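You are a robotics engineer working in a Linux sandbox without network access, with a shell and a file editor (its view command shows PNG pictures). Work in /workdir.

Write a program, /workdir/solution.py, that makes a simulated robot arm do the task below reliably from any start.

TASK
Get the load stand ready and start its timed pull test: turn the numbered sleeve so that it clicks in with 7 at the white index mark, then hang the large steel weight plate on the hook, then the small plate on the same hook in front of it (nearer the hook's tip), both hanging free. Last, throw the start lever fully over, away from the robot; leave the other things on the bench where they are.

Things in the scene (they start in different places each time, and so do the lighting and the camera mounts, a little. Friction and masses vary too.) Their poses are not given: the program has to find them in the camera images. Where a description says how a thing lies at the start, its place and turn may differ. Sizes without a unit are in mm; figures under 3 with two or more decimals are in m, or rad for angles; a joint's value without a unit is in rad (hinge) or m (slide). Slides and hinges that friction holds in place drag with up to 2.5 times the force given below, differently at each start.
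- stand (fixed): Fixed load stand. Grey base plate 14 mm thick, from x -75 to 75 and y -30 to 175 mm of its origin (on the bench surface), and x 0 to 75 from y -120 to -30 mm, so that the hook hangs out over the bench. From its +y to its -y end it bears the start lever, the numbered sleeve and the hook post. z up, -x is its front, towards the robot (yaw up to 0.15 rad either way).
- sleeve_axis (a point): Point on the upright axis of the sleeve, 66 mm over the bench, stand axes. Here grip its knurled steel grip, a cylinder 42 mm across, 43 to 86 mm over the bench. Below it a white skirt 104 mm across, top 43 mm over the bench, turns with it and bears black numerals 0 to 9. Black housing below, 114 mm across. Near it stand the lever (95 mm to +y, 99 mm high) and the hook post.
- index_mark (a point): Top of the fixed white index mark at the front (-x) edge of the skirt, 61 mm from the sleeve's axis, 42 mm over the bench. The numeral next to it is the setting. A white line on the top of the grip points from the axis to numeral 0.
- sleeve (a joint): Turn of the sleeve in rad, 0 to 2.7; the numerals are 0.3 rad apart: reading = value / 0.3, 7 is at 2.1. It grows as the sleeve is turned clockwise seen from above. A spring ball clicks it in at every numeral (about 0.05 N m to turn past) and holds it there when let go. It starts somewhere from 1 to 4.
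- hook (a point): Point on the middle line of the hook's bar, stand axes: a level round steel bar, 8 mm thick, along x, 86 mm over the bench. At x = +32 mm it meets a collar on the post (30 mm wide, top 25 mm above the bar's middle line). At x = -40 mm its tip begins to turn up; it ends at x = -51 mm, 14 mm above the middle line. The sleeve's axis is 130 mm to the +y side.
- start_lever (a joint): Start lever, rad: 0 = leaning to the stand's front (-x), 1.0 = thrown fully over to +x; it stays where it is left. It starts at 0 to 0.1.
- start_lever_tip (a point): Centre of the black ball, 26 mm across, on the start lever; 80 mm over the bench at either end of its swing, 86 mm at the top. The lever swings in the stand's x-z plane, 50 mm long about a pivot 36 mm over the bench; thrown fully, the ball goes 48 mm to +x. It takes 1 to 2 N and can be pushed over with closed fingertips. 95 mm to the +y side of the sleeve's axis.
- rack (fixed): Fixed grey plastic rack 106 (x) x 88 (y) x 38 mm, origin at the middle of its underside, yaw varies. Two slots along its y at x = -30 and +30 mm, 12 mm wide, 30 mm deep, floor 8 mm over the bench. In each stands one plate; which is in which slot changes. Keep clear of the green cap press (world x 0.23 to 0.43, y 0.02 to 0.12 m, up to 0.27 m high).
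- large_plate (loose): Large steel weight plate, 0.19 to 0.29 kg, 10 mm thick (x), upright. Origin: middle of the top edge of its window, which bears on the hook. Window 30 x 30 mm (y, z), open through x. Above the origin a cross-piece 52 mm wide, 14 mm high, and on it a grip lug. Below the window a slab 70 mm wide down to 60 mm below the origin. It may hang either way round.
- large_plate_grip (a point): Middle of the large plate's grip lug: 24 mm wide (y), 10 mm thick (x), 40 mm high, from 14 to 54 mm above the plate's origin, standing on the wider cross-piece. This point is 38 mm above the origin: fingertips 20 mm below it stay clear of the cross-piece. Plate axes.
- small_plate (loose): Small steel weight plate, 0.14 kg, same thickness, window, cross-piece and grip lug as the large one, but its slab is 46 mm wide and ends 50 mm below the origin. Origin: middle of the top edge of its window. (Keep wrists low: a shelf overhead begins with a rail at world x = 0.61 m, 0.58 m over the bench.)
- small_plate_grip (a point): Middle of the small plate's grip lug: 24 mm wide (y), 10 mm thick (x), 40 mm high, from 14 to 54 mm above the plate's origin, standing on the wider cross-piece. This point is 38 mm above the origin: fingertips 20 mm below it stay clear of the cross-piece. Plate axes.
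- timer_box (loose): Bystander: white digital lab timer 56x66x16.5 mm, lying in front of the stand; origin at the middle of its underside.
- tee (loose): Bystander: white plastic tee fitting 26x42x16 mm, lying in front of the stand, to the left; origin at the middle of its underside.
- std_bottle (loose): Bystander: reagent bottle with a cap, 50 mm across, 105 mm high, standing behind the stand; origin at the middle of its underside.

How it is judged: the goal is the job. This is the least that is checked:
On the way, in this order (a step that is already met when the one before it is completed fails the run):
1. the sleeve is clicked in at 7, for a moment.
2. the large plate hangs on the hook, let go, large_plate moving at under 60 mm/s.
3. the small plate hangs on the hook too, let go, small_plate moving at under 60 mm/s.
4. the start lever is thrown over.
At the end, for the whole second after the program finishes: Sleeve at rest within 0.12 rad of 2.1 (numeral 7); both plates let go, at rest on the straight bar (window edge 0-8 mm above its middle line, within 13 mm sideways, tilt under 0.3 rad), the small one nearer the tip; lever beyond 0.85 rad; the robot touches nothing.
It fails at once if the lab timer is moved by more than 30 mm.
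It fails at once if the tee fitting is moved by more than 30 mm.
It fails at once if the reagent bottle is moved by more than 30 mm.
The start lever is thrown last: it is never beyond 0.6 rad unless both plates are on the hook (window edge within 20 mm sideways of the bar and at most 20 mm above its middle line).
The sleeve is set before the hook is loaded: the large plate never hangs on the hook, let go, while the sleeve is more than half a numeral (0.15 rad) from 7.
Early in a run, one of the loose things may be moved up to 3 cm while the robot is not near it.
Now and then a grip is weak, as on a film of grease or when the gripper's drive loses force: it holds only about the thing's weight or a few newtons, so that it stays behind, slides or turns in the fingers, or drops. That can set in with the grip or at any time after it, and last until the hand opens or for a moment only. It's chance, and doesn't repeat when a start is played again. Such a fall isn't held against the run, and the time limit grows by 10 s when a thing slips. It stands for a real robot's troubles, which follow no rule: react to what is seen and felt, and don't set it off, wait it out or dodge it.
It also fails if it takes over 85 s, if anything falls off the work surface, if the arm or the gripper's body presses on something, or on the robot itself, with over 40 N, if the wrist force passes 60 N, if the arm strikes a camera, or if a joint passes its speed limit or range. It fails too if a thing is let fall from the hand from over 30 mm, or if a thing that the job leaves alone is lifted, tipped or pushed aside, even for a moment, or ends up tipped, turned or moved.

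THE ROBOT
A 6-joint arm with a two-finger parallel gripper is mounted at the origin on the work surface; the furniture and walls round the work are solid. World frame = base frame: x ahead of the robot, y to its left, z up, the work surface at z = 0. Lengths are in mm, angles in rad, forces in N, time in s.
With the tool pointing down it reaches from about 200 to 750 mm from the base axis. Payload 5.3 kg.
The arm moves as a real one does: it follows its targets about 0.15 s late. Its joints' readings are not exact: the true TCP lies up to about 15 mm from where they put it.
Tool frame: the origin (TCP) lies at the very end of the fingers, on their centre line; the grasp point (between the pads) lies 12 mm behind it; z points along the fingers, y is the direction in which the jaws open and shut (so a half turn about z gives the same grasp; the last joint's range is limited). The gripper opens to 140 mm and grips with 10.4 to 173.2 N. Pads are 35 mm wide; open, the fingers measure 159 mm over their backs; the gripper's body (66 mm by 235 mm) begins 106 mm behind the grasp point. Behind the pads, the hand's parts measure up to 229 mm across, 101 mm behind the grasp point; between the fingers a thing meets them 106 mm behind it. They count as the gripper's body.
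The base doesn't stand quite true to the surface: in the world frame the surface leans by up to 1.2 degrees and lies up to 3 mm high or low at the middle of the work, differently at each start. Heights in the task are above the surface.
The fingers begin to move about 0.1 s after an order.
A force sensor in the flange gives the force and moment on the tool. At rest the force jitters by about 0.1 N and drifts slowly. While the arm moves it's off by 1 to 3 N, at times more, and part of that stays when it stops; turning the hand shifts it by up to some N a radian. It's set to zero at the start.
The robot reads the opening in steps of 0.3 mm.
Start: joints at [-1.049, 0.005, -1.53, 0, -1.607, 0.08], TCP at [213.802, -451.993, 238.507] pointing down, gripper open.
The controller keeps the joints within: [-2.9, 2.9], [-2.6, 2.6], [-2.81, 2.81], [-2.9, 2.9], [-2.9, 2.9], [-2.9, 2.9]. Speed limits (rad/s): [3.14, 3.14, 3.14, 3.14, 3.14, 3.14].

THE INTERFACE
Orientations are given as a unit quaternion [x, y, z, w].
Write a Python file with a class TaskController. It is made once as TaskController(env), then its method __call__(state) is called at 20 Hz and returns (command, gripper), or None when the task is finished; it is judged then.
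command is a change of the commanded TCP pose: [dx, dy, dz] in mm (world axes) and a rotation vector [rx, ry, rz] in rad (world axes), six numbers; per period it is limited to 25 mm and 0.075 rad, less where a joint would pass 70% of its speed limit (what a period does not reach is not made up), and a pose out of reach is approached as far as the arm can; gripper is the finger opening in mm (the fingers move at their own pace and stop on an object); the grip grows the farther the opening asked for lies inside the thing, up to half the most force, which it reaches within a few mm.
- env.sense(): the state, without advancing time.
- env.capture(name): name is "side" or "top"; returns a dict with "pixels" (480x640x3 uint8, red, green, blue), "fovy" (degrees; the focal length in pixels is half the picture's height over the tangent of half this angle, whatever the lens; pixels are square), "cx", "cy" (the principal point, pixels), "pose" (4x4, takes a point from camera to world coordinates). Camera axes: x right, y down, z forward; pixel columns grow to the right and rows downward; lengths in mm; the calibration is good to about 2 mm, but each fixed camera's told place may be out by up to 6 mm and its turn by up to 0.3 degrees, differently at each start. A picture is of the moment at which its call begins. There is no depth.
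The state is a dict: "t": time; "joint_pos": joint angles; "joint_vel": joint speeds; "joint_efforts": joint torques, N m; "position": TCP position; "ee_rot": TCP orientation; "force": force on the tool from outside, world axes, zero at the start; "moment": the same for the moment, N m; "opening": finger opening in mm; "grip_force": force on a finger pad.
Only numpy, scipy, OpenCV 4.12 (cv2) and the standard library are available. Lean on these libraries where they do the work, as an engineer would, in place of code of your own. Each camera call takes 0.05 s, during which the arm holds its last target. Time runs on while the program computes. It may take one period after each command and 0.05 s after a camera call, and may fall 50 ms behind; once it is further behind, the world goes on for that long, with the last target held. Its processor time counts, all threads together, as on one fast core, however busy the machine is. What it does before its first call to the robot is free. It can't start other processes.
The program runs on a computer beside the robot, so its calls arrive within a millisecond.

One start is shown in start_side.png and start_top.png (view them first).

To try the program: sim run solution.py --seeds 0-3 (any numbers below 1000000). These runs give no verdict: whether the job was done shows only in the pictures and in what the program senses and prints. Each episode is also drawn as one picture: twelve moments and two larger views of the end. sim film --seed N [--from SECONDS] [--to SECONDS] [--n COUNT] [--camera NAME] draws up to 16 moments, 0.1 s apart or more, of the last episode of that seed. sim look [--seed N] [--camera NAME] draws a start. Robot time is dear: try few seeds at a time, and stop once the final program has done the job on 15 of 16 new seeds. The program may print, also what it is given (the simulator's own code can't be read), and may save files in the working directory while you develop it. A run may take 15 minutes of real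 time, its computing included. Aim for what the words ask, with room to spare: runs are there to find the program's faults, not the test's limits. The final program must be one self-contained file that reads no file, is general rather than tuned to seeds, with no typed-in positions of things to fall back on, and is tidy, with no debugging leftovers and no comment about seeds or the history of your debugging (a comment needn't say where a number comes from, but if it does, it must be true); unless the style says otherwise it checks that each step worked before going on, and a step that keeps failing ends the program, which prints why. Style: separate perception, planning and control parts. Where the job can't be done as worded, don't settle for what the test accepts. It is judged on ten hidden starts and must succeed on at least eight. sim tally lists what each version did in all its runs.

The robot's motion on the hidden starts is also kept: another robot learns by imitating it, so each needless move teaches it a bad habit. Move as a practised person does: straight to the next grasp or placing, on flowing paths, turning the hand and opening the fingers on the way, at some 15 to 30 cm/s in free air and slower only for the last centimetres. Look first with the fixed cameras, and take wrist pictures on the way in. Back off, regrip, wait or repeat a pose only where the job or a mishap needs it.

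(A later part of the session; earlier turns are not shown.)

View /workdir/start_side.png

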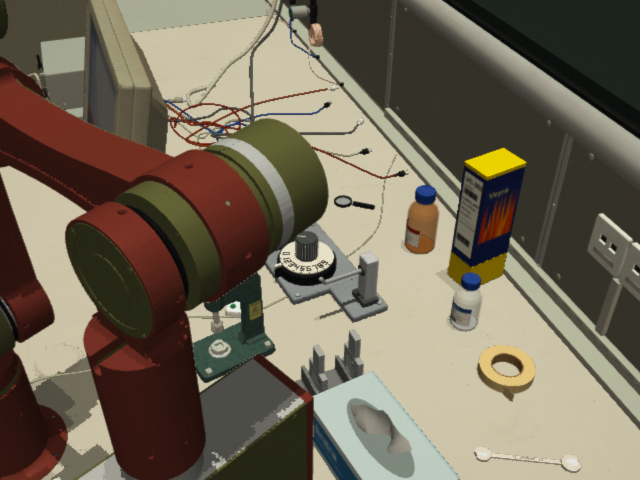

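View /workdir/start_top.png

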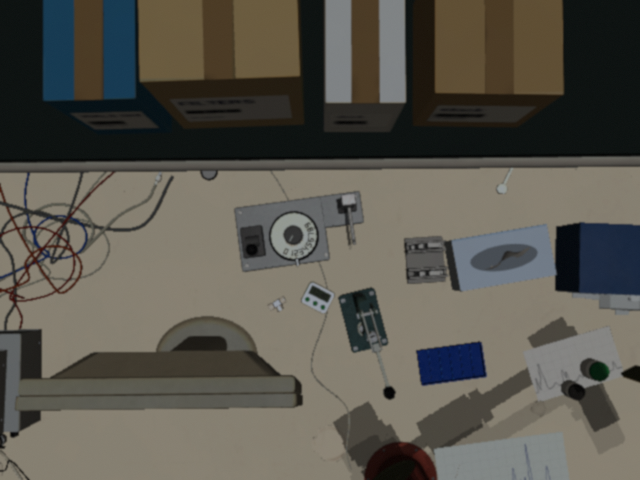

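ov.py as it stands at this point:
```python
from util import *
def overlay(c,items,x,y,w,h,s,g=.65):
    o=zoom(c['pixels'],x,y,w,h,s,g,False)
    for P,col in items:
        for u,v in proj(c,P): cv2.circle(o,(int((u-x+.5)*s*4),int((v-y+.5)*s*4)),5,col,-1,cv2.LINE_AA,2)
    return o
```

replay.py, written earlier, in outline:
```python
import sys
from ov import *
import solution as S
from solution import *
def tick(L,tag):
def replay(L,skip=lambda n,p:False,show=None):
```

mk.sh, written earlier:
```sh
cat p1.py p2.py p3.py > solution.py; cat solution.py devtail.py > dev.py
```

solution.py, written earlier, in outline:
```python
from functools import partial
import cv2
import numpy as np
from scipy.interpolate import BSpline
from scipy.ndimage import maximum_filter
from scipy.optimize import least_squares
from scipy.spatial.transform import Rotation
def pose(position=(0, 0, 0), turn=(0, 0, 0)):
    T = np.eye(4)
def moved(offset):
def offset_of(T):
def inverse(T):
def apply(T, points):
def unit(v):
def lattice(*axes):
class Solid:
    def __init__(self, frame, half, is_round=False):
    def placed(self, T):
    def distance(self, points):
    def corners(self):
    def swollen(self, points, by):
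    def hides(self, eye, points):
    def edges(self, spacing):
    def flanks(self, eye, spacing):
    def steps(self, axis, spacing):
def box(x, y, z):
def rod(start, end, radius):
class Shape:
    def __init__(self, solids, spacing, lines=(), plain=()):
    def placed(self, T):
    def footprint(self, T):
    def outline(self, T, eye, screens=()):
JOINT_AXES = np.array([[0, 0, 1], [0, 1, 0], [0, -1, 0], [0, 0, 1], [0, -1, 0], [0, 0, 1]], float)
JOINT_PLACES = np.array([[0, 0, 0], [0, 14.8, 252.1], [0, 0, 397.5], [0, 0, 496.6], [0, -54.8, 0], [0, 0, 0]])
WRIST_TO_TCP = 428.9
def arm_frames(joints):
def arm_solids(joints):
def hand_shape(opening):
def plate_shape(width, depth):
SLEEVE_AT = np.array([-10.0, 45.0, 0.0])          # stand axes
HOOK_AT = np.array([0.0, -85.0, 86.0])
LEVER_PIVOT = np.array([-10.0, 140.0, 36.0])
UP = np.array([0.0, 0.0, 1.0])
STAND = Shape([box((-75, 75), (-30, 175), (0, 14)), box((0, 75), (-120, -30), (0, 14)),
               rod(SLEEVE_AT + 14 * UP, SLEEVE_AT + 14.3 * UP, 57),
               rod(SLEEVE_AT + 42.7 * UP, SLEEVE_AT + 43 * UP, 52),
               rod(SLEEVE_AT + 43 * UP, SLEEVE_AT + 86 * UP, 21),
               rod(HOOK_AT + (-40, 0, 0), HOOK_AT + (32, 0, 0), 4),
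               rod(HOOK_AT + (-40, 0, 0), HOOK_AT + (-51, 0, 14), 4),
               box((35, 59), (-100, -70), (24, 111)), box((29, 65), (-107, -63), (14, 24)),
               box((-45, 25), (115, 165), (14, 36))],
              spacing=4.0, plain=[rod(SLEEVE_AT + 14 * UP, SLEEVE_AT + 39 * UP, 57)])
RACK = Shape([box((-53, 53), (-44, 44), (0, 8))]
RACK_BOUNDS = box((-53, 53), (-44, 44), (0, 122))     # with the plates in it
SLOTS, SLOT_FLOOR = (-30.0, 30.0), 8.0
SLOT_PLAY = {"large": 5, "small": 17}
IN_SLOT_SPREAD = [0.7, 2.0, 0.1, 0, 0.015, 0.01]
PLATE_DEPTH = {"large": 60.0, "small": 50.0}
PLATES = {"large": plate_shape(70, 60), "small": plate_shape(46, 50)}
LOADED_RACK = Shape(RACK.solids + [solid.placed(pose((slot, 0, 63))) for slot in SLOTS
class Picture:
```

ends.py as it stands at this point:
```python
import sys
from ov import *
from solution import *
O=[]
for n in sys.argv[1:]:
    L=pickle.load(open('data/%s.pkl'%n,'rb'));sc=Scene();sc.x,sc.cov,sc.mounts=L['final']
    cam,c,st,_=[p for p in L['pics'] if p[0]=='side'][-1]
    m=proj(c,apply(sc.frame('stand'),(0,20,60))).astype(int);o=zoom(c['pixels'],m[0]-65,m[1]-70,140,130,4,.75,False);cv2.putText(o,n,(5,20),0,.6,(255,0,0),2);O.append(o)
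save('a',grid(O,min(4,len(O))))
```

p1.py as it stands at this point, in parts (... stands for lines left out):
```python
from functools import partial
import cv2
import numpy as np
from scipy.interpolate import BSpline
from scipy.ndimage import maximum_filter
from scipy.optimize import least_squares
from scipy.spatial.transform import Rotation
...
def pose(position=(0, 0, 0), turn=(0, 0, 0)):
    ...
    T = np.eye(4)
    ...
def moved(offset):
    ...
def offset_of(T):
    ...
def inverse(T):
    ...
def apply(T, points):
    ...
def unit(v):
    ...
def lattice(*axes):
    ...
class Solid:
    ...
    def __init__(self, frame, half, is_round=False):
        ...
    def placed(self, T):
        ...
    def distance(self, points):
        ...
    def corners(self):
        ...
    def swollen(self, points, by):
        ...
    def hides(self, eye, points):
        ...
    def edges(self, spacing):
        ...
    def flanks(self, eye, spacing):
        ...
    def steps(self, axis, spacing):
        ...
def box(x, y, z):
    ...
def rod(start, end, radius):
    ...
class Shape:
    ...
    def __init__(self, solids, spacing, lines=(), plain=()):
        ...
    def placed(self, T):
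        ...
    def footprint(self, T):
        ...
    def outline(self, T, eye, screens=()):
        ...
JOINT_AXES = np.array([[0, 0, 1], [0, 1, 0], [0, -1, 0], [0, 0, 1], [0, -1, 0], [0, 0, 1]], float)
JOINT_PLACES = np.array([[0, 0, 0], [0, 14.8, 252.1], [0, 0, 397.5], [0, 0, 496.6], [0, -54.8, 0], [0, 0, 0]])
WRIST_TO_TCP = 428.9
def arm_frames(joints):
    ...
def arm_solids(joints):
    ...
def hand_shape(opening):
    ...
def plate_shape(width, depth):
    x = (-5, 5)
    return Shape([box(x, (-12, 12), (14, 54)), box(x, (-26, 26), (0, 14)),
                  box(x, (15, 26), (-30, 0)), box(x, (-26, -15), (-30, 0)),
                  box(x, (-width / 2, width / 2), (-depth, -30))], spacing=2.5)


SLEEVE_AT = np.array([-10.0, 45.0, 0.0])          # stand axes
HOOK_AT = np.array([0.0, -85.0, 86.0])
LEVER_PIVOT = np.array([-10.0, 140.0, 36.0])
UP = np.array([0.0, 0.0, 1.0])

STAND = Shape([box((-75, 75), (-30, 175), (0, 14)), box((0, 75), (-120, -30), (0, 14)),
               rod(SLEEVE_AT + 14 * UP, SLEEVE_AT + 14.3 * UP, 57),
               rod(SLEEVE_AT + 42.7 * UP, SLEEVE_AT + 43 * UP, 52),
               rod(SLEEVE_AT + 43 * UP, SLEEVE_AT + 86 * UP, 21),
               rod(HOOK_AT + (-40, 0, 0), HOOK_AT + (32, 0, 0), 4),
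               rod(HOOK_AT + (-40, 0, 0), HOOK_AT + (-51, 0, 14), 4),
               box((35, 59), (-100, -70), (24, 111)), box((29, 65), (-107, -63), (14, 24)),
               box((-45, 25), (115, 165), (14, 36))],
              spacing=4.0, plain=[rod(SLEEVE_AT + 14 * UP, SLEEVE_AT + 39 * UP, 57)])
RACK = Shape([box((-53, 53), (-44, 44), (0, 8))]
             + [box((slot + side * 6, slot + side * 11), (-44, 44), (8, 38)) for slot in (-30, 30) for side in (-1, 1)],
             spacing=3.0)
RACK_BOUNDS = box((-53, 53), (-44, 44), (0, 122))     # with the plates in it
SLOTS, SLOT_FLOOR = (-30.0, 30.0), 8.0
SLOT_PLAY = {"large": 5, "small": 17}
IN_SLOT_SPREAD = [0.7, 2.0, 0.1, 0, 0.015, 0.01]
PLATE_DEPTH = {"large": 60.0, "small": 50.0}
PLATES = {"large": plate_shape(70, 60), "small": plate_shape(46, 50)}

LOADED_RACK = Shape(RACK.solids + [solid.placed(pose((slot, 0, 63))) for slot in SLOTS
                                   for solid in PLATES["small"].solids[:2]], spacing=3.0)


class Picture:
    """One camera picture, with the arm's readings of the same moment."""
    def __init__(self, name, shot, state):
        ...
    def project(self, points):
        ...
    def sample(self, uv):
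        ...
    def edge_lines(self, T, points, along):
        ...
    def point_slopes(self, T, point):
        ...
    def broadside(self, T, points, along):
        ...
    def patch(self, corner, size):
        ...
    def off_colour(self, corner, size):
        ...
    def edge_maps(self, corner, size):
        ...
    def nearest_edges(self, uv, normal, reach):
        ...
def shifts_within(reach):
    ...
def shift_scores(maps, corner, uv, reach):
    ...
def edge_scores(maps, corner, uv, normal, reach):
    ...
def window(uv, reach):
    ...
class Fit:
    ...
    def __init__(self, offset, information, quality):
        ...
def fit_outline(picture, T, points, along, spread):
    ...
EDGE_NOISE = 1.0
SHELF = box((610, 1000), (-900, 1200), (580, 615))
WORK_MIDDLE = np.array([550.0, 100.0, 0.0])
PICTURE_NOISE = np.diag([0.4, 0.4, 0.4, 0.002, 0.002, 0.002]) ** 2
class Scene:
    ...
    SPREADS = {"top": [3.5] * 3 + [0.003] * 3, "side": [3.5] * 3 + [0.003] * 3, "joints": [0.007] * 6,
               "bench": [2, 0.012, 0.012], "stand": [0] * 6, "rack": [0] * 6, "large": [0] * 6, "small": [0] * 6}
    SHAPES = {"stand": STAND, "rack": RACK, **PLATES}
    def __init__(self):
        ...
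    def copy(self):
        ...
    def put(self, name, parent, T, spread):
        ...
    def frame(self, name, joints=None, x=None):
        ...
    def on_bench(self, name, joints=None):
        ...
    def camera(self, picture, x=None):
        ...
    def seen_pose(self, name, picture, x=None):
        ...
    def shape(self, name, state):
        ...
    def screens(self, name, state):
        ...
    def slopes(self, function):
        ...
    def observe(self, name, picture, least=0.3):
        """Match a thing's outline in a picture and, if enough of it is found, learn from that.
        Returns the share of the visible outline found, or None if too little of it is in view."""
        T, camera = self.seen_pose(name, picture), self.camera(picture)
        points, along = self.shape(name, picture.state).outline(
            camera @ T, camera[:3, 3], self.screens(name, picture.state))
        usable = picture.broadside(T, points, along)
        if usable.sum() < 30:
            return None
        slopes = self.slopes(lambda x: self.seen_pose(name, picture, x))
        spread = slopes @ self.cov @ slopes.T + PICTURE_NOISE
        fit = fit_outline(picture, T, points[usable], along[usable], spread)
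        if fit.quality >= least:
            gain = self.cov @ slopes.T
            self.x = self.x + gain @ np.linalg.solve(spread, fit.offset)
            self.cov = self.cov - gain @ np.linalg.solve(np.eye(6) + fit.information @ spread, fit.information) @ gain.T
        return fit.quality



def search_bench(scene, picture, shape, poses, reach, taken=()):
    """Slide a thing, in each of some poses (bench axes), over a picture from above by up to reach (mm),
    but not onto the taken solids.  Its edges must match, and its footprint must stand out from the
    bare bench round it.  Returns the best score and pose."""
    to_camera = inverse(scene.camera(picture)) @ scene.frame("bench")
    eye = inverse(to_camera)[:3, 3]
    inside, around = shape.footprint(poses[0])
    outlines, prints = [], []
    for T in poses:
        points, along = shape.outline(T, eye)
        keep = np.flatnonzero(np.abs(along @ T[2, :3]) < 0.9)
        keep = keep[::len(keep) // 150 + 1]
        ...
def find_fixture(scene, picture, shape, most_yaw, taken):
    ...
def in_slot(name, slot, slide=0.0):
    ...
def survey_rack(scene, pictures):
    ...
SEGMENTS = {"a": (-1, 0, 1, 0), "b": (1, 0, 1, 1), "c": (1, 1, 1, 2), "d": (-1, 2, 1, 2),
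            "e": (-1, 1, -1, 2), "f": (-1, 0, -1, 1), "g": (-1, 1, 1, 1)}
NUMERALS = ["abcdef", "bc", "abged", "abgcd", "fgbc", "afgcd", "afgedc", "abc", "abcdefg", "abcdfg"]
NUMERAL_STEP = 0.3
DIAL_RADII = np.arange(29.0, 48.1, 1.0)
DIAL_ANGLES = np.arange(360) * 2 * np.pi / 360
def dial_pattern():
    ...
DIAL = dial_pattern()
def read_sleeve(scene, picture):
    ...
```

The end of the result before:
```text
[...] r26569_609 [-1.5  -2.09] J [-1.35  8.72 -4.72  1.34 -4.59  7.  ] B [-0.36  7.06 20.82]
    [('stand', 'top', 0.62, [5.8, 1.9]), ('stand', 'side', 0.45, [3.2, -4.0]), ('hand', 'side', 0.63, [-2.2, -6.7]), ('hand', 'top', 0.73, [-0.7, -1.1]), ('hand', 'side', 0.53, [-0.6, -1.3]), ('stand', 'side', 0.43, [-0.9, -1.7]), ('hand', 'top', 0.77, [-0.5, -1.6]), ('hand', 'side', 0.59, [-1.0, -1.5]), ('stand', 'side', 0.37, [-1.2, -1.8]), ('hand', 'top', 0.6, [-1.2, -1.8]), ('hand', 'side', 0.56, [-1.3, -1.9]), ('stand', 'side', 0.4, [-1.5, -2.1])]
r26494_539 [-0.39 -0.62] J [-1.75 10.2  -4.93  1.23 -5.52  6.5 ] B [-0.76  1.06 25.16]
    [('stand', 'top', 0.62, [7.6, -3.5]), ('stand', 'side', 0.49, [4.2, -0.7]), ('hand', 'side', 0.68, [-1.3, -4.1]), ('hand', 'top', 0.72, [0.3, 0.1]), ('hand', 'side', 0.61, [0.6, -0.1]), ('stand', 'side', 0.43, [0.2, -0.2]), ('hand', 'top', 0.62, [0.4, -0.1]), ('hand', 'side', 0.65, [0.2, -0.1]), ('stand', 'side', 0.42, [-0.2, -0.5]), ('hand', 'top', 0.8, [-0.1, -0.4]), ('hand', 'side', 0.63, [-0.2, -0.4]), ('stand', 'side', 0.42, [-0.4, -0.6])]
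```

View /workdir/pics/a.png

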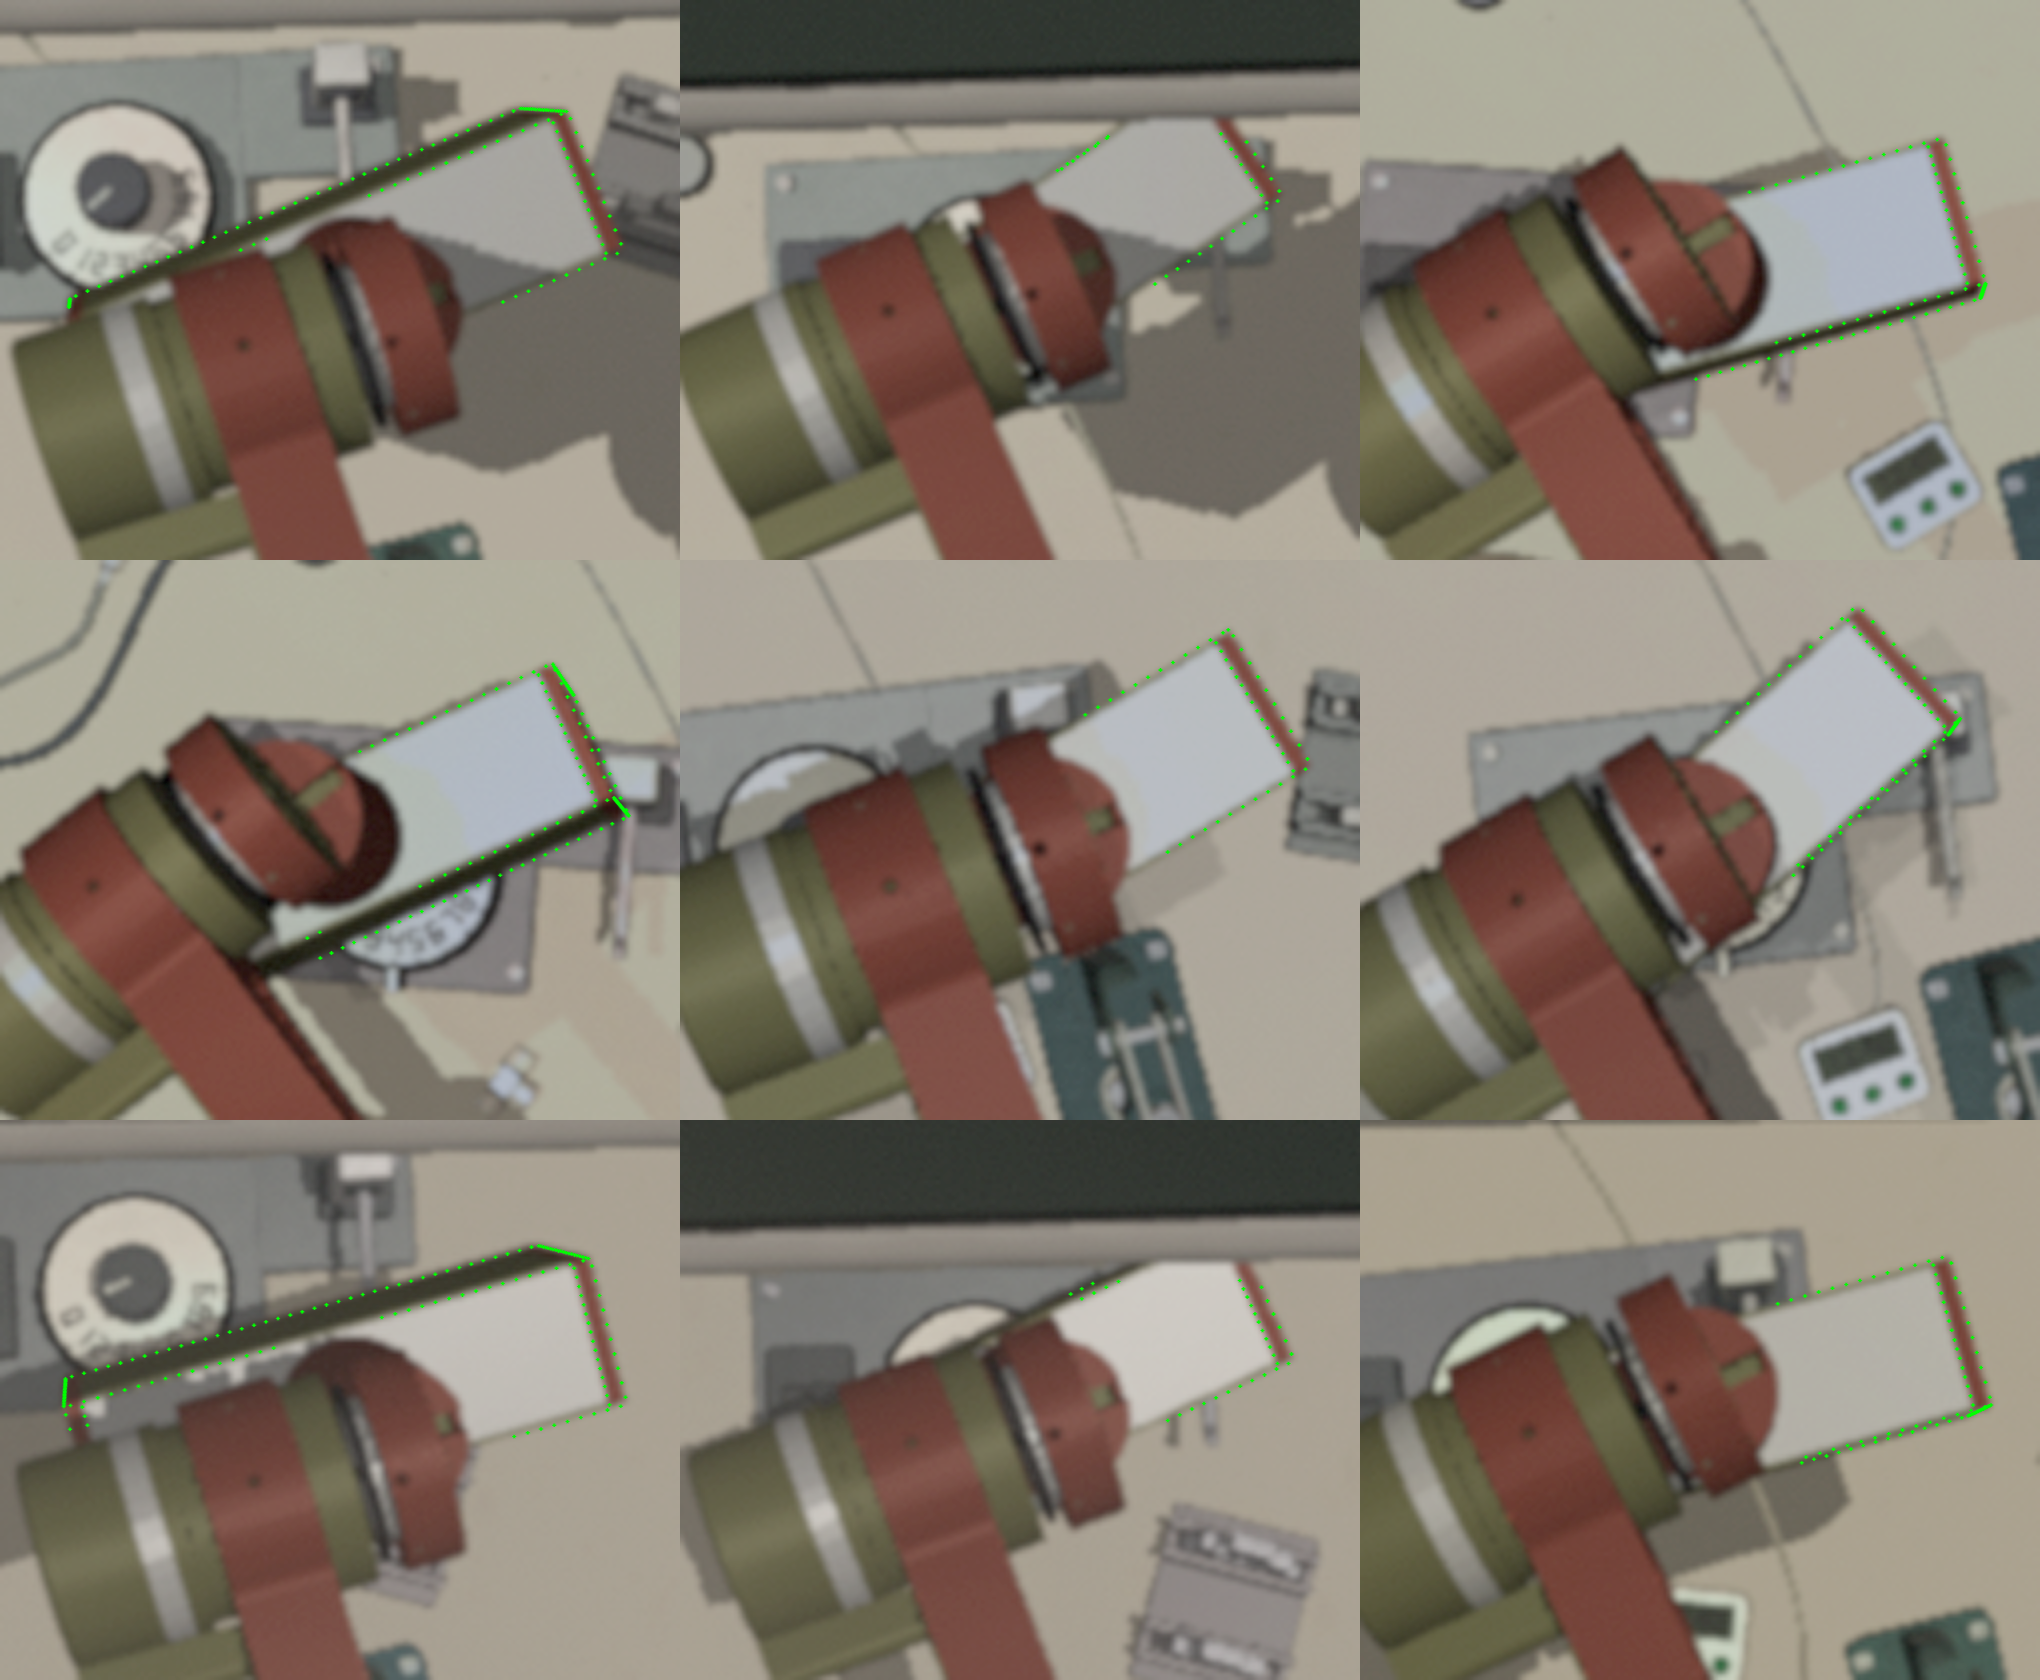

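```bash
cd /workdir; cat > dims.py <<'E'
import sys,glob
from ov import *
from solution import *
np.set_printoptions(precision=2,suppress=True,linewidth=190)
name=sys.argv[1];sh=Scene.SHAPES[name];sol=sh.solids;K=len(sol)*6
A=np.eye(K)/2**2;b=np.zeros(K);n=0
if name=='stand':
    for i in (3*6+5,3*6+4,5*6+4,5*6+5): pass
for f in sys.argv[2:]:
    L=pickle.load(open('data/%s.pkl'%f,'rb'));sc=Scene()
    for cam,c,st,snap in L['pics'][2:]:
        sc.x,sc.cov,sc.mounts=[v.copy() for v in snap];p=Picture(cam,c,st);T=sc.seen_pose(name,p);C=sc.camera(p)
        P,D=sh.outline(C@T,C[:3,3],sc.screens(name,st));u=p.broadside(T,P,D);P,D=P[u],D[u]
        if len(P)<100: continue
        fit=fit_outline(p,T,P,D,np.diag([2,2,2,.008,.008,.008])**2);T=T@moved(fit.offset)
        uv,nr,J=p.edge_lines(T,P,D);g,s=p.nearest_edges(uv,nr,2);w=s/(1+(g/1.2)**2)**2
        own=np.argmin([abs(q.distance(P))+(.05 if q.half[2]>5 and q.is_round else 0) for q in sol],0);G=np.zeros((len(P),K))
        for k,q in enumerate(sol):
            m=own==k;l=apply(q.into,P[m]);Rm=q.frame[:3,:3]
            if q.is_round:
                rad=unit(l*[1,1,0])@Rm.T;G[m,6*k]=(J[m,:3]*rad).sum(1)
                for a in range(3): G[m,6*k+1+a]=J[m,a]
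            else:
                for a in range(3):
                    for j,sg in enumerate((-1,1)): G[m,6*k+2*a+j]=(abs(l[:,a]-sg*q.half[a])<.01)*J[m,a]
        Hn=J.T*w@J+np.diag(1/np.array([2,2,3,.006,.006,.008])**2);X=G.T*w@J@np.linalg.inv(Hn)
        A+=(G.T*w@G-X@(J.T*w@G))/10;b+=(G.T@(w*g)-X@(J.T@(w*g)))/10;n+=1
if name=='stand':
    for i in (3*6+1,3*6+2,3*6+3,5*6+2,5*6+3,4*6+1,4*6+2): A[i,i]+=1e3
x=np.linalg.solve(A,b);sd=np.sqrt(np.diag(np.linalg.inv(A)));print(n)
for k,q in enumerate(sol): print(k,'rod r,dx,dy,dz' if q.is_round else 'box',q.frame[:3,3],q.half,x[6*k:6*k+6],sd[6*k:6*k+6].round(1))
E
R="r26581_604 r26573_606 r26575_607 r26569_609 r26494_539"; python3 dims.py stand $R; python3 dims.py rack $R
```

```text
134
0 box [ 0.  72.5  7. ] [ 75.  102.5   7. ] [-0.41 -0.1  -0.71 -0.23  2.66  1.43] [0.1 0.2 0.2 0.3 0.3 0.2]
1 box [ 37.5 -75.    7. ] [37.5 45.   7. ] [-0.09 -0.32 -0.46  0.    2.47  0.85] [0.2 0.2 0.3 2.  0.4 0.3]
2 rod r,dx,dy,dz [-10.    45.    14.15] [57.   57.    0.15] [-0.04 -0.01  0.16  1.12  0.    0.  ] [0.3 0.3 0.4 0.4 2.  2. ]
3 rod r,dx,dy,dz [-10.    45.    42.85] [52.   52.    0.15] [-0.09  0.   -0.02 -0.02  0.    0.  ] [0.1 0.  0.  0.  2.  2. ]
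4 rod r,dx,dy,dz [-10.   45.   64.5] [21.  21.  21.5] [ 0.01 -0.   -0.    0.84  0.    0.  ] [0.1 0.  0.  0.3 2.  2. ]
5 rod r,dx,dy,dz [ -4. -85.  86.] [ 4.  4. 36.] [ 0.03 -0.26  0.01  0.01  0.    0.  ] [0.1 0.4 0.  0.  2.  2. ]
6 rod r,dx,dy,dz [-45.5 -85.   93. ] [4.  4.  8.9] [-0.19  0.63  0.12  0.11  0.    0.  ] [0.2 0.5 0.4 0.6 2.  2. ]
7 box [ 47.  -85.   67.5] [12.  15.  43.5] [ 0.85  0.46  0.85 -0.33  1.45 -0.49] [0.3 0.3 0.4 0.4 0.6 0.4]
8 box [ 47. -85.  19.] [18. 22.  5.] [-0.14 -0.6  -0.03  0.29  0.    1.17] [0.3 0.5 0.4 0.4 2.  0.5]
9 box [-10. 140.  25.] [35. 25. 11.] [-0.36 -0.29 -1.12 -0.27  0.    3.57] [0.3 0.3 0.5 0.4 2.  0.5]
10 rod r,dx,dy,dz [-10.   45.   26.5] [57.  57.  12.5] [ 0.16 -0.04  0.2  -0.    0.    0.  ] [0.3 0.7 1.6 2.  2.  2. ]
123
0 box [0. 0. 4.] [53. 44.  4.] [-0.16  0.36 -0.16 -0.21  0.7  -0.01] [0.1 0.2 0.6 0.6 0.8 0.7]
1 box [-38.5   0.   23. ] [ 2.5 44.  15. ] [-0.38  0.26 -0.47  0.13  0.   -0.44] [0.2 0.2 1.  0.8 2.  0.9]
2 box [-21.5   0.   23. ] [ 2.5 44.  15. ] [ 0.13  0.37 -0.24 -0.02  0.    0.16] [0.2 0.2 0.9 0.9 2.  0.9]
3 box [21.5  0.  23. ] [ 2.5 44.  15. ] [-0.39  0.13 -0.18 -0.45  0.   -0.08] [0.2 0.2 0.8 0.8 2.  0.9]
4 box [38.5  0.  23. ] [ 2.5 44.  15. ] [ 0.1   0.38 -0.25 -0.25  0.    0.53] [0.2 0.2 0.8 0.8 2.  0.9]
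```

```bash
cd /workdir; python3 - <<'E'
s=open('p1.py').read()
a=s.index('STAND = Shape');b=s.index('RACK = Shape')
s=s[:a]+'''# Sizes as the cameras see them: rounded edges look a little off their nominal places.
STAND = Shape([box((-75.3, 74.8), (-30.5, 174.8), (2.6, 15.2)), box((0, 74.8), (-120.4, -30.5), (2.6, 15.2)),
               rod(SLEEVE_AT + 15.2 * UP, SLEEVE_AT + 15.5 * UP, 57),
               rod(SLEEVE_AT + 42.7 * UP, SLEEVE_AT + 43 * UP, 52),
               rod(SLEEVE_AT + 43 * UP, SLEEVE_AT + 86.8 * UP, 21),
               rod(HOOK_AT + (-40, 0, 0), HOOK_AT + (32, 0, 0), 4),
               rod(HOOK_AT + (-40, 0, 0), HOOK_AT + (-51, 0, 14), 4),
               box((35.8, 59.5), (-99.2, -70.3), (25.2, 110.5)), box((29, 64.5), (-107, -62.8), (15.2, 25.2)),
               box((-45.3, 24.7), (114, 164.8), (15.2, 40))],
              spacing=4.0, plain=[rod(SLEEVE_AT + 15.2 * UP, SLEEVE_AT + 39 * UP, 57)])
'''+s[b:]
s=s.replace('''        return fit.quality

''','''        return fit.quality

    def feel(self, function, axis, noise):
        """Learn from a touch: the position of the pose function(x) is zero along an axis."""
        T = function(self.x)
        slope = T[axis, :3] @ self.slopes(function)[:3]
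        gain = self.cov @ slope / (slope @ self.cov @ slope + noise ** 2)
        self.x = self.x - gain * T[axis, 3]
        self.cov = self.cov - np.outer(gain, slope @ self.cov)

    def feel_knob(self, joints):
        """The sleeve's axis is midway between the closed pads."""
        knob = pose(SLEEVE_AT + 71 * UP)
        self.feel(lambda x: inverse(self.frame("hand", joints, x)) @ self.frame("stand", x=x) @ knob, 1, 0.12)

''')
open('p1.py','w').write(s)
E
sh mk.sh; R="r26581_604 r26573_606 r26575_607 r26569_609 r26494_539"; python3 dims.py stand $R | head -5; python3 replay.py $R | grep -v '^  '
cat > rep2.py <<'E'
from replay import *
for n in sys.argv[1:]:
    L=pickle.load(open('data/%s.pkl'%n,'rb'));sc=replay(L)
    for tag in('knob0','knob1'): sc.feel_knob(tick(L,tag)['joint_pos'])
    seats=[min(L['ticks'],key=lambda k:abs(k['t']-b)) for a,b in L['notes'] if a=='seat']
    def rep(): return np.array([(inverse(sc.frame('stand'))@sc.frame('hand',k['joint_pos'])@pose((0,0,0)))[:3,3]-HOOK_AT for k in seats]).ravel()
    print(n,rep(),end=' ');t0=tick(L,'knob1')['t'];rd=[]
    for cam,c,st,sn in L['pics']:
        p=Picture(cam,c,st)
        if st['t']>t0:
            if st['t']<seats[1]['t']: sc.observe('hand',p)
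            s2=Scene();s2.x,s2.cov,s2.mounts=sn;r=read_sleeve(s2,p);rd.append(cam[0]+('%.2f'%r if r else '-'))
    print(rep(),' '.join(rd))
E
python3 rep2.py $R
```

```text
134
0 box [-0.25 72.15  8.9 ] [ 75.05 102.65   6.3 ] [-0.16  0.15 -0.32  0.18  1.29  0.66] [0.1 0.2 0.3 0.3 0.3 0.3]
1 box [ 37.4  -75.45   8.9 ] [37.4  44.95  6.3 ] [ 0.21  0.1   0.34  0.    0.32 -0.6 ] [0.2 0.3 0.3 2.  0.4 0.4]
2 rod r,dx,dy,dz [-10.    45.    15.35] [57.   57.    0.15] [-0.1   0.01  0.21  0.93  0.    0.  ] [0.3 0.3 0.5 0.4 2.  2. ]
3 rod r,dx,dy,dz [-10.    45.    42.85] [52.   52.    0.15] [ 0.01  0.   -0.01 -0.02  0.    0.  ] [0.1 0.  0.  0.  2.  2. ]
r26581_604 [-1.03 -1.09] J [-1.96  6.6  -4.54  1.99 -5.09  6.72] B [0.47 6.26 6.06]
r26573_606 [-0.1   0.31] J [-4.86  8.3  -4.33  0.74 -5.04  4.18] B [-0.72  9.72  5.79]
r26575_607 [0.03 0.6 ] J [-2.45 10.27 -3.45  0.28 -6.58  4.23] B [ 0.23  8.43 -3.82]
r26569_609 [-1.27 -1.88] J [-1.49  8.22 -4.7   1.83 -5.    7.01] B [-0.22  3.86 21.48]
r26494_539 [-0.46 -0.77] J [-1.75  9.68 -4.79  1.52 -5.98  6.22] B [-0.66 -6.12 23.16]
r26581_604 [ 13.93   1.37  26.87 -16.1    1.8   25.34] [ 14.02   1.56  26.86 -15.99   1.88  25.1 ] s2.06 t- s2.08 t2.09 s2.06 s2.08 t2.09 s- s2.06 s2.06 t2.09 s2.06 s- t2.09 s- s2.08 s2.06 s2.08 s2.08 t-
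r26573_606 [ 13.21   1.17  28.16 -16.66   0.37  28.06] [ 13.32   1.21  27.89 -16.56   0.38  27.78] s2.08 t- s2.08 t2.09 s2.08 s- t2.09 s2.13 s2.08 s2.08 t2.09 s2.08 s- t2.09 s- s2.08 s2.08 s2.08 s2.08 t2.11
r26575_607 [ 14.91   1.14  25.35 -16.14   1.51  25.98] [ 15.06   1.07  25.34 -15.98   1.41  25.92] s- t- s2.06 t2.09 s2.06 s- t2.09 s- s2.06 s2.06 t2.09 s2.06 s- t- s- s- s- s- s- t-
r26569_609 [ 14.8    2.45  23.9  -14.32   2.63  24.04] [ 14.88   2.49  23.47 -14.23   2.64  23.63] s2.09 t- s2.09 t2.09 s- s2.11 t2.09 s- s2.09 s2.09 t2.08 s2.09 s2.09 t2.09 s- s2.09 s2.09 s2.09 s2.09 t2.06
r26494_539 [ 14.31   0.67  24.02 -15.6    0.73  23.89] [ 14.28   0.67  23.61 -15.62   0.75  23.49] s2.06 t- s2.08 t2.09 s2.08 s2.08 t2.09 s2.08 s2.08 s2.08 t2.09 s2.08 s2.08 t2.09 s2.08 s2.08 s2.08 s2.09 t2.09
```

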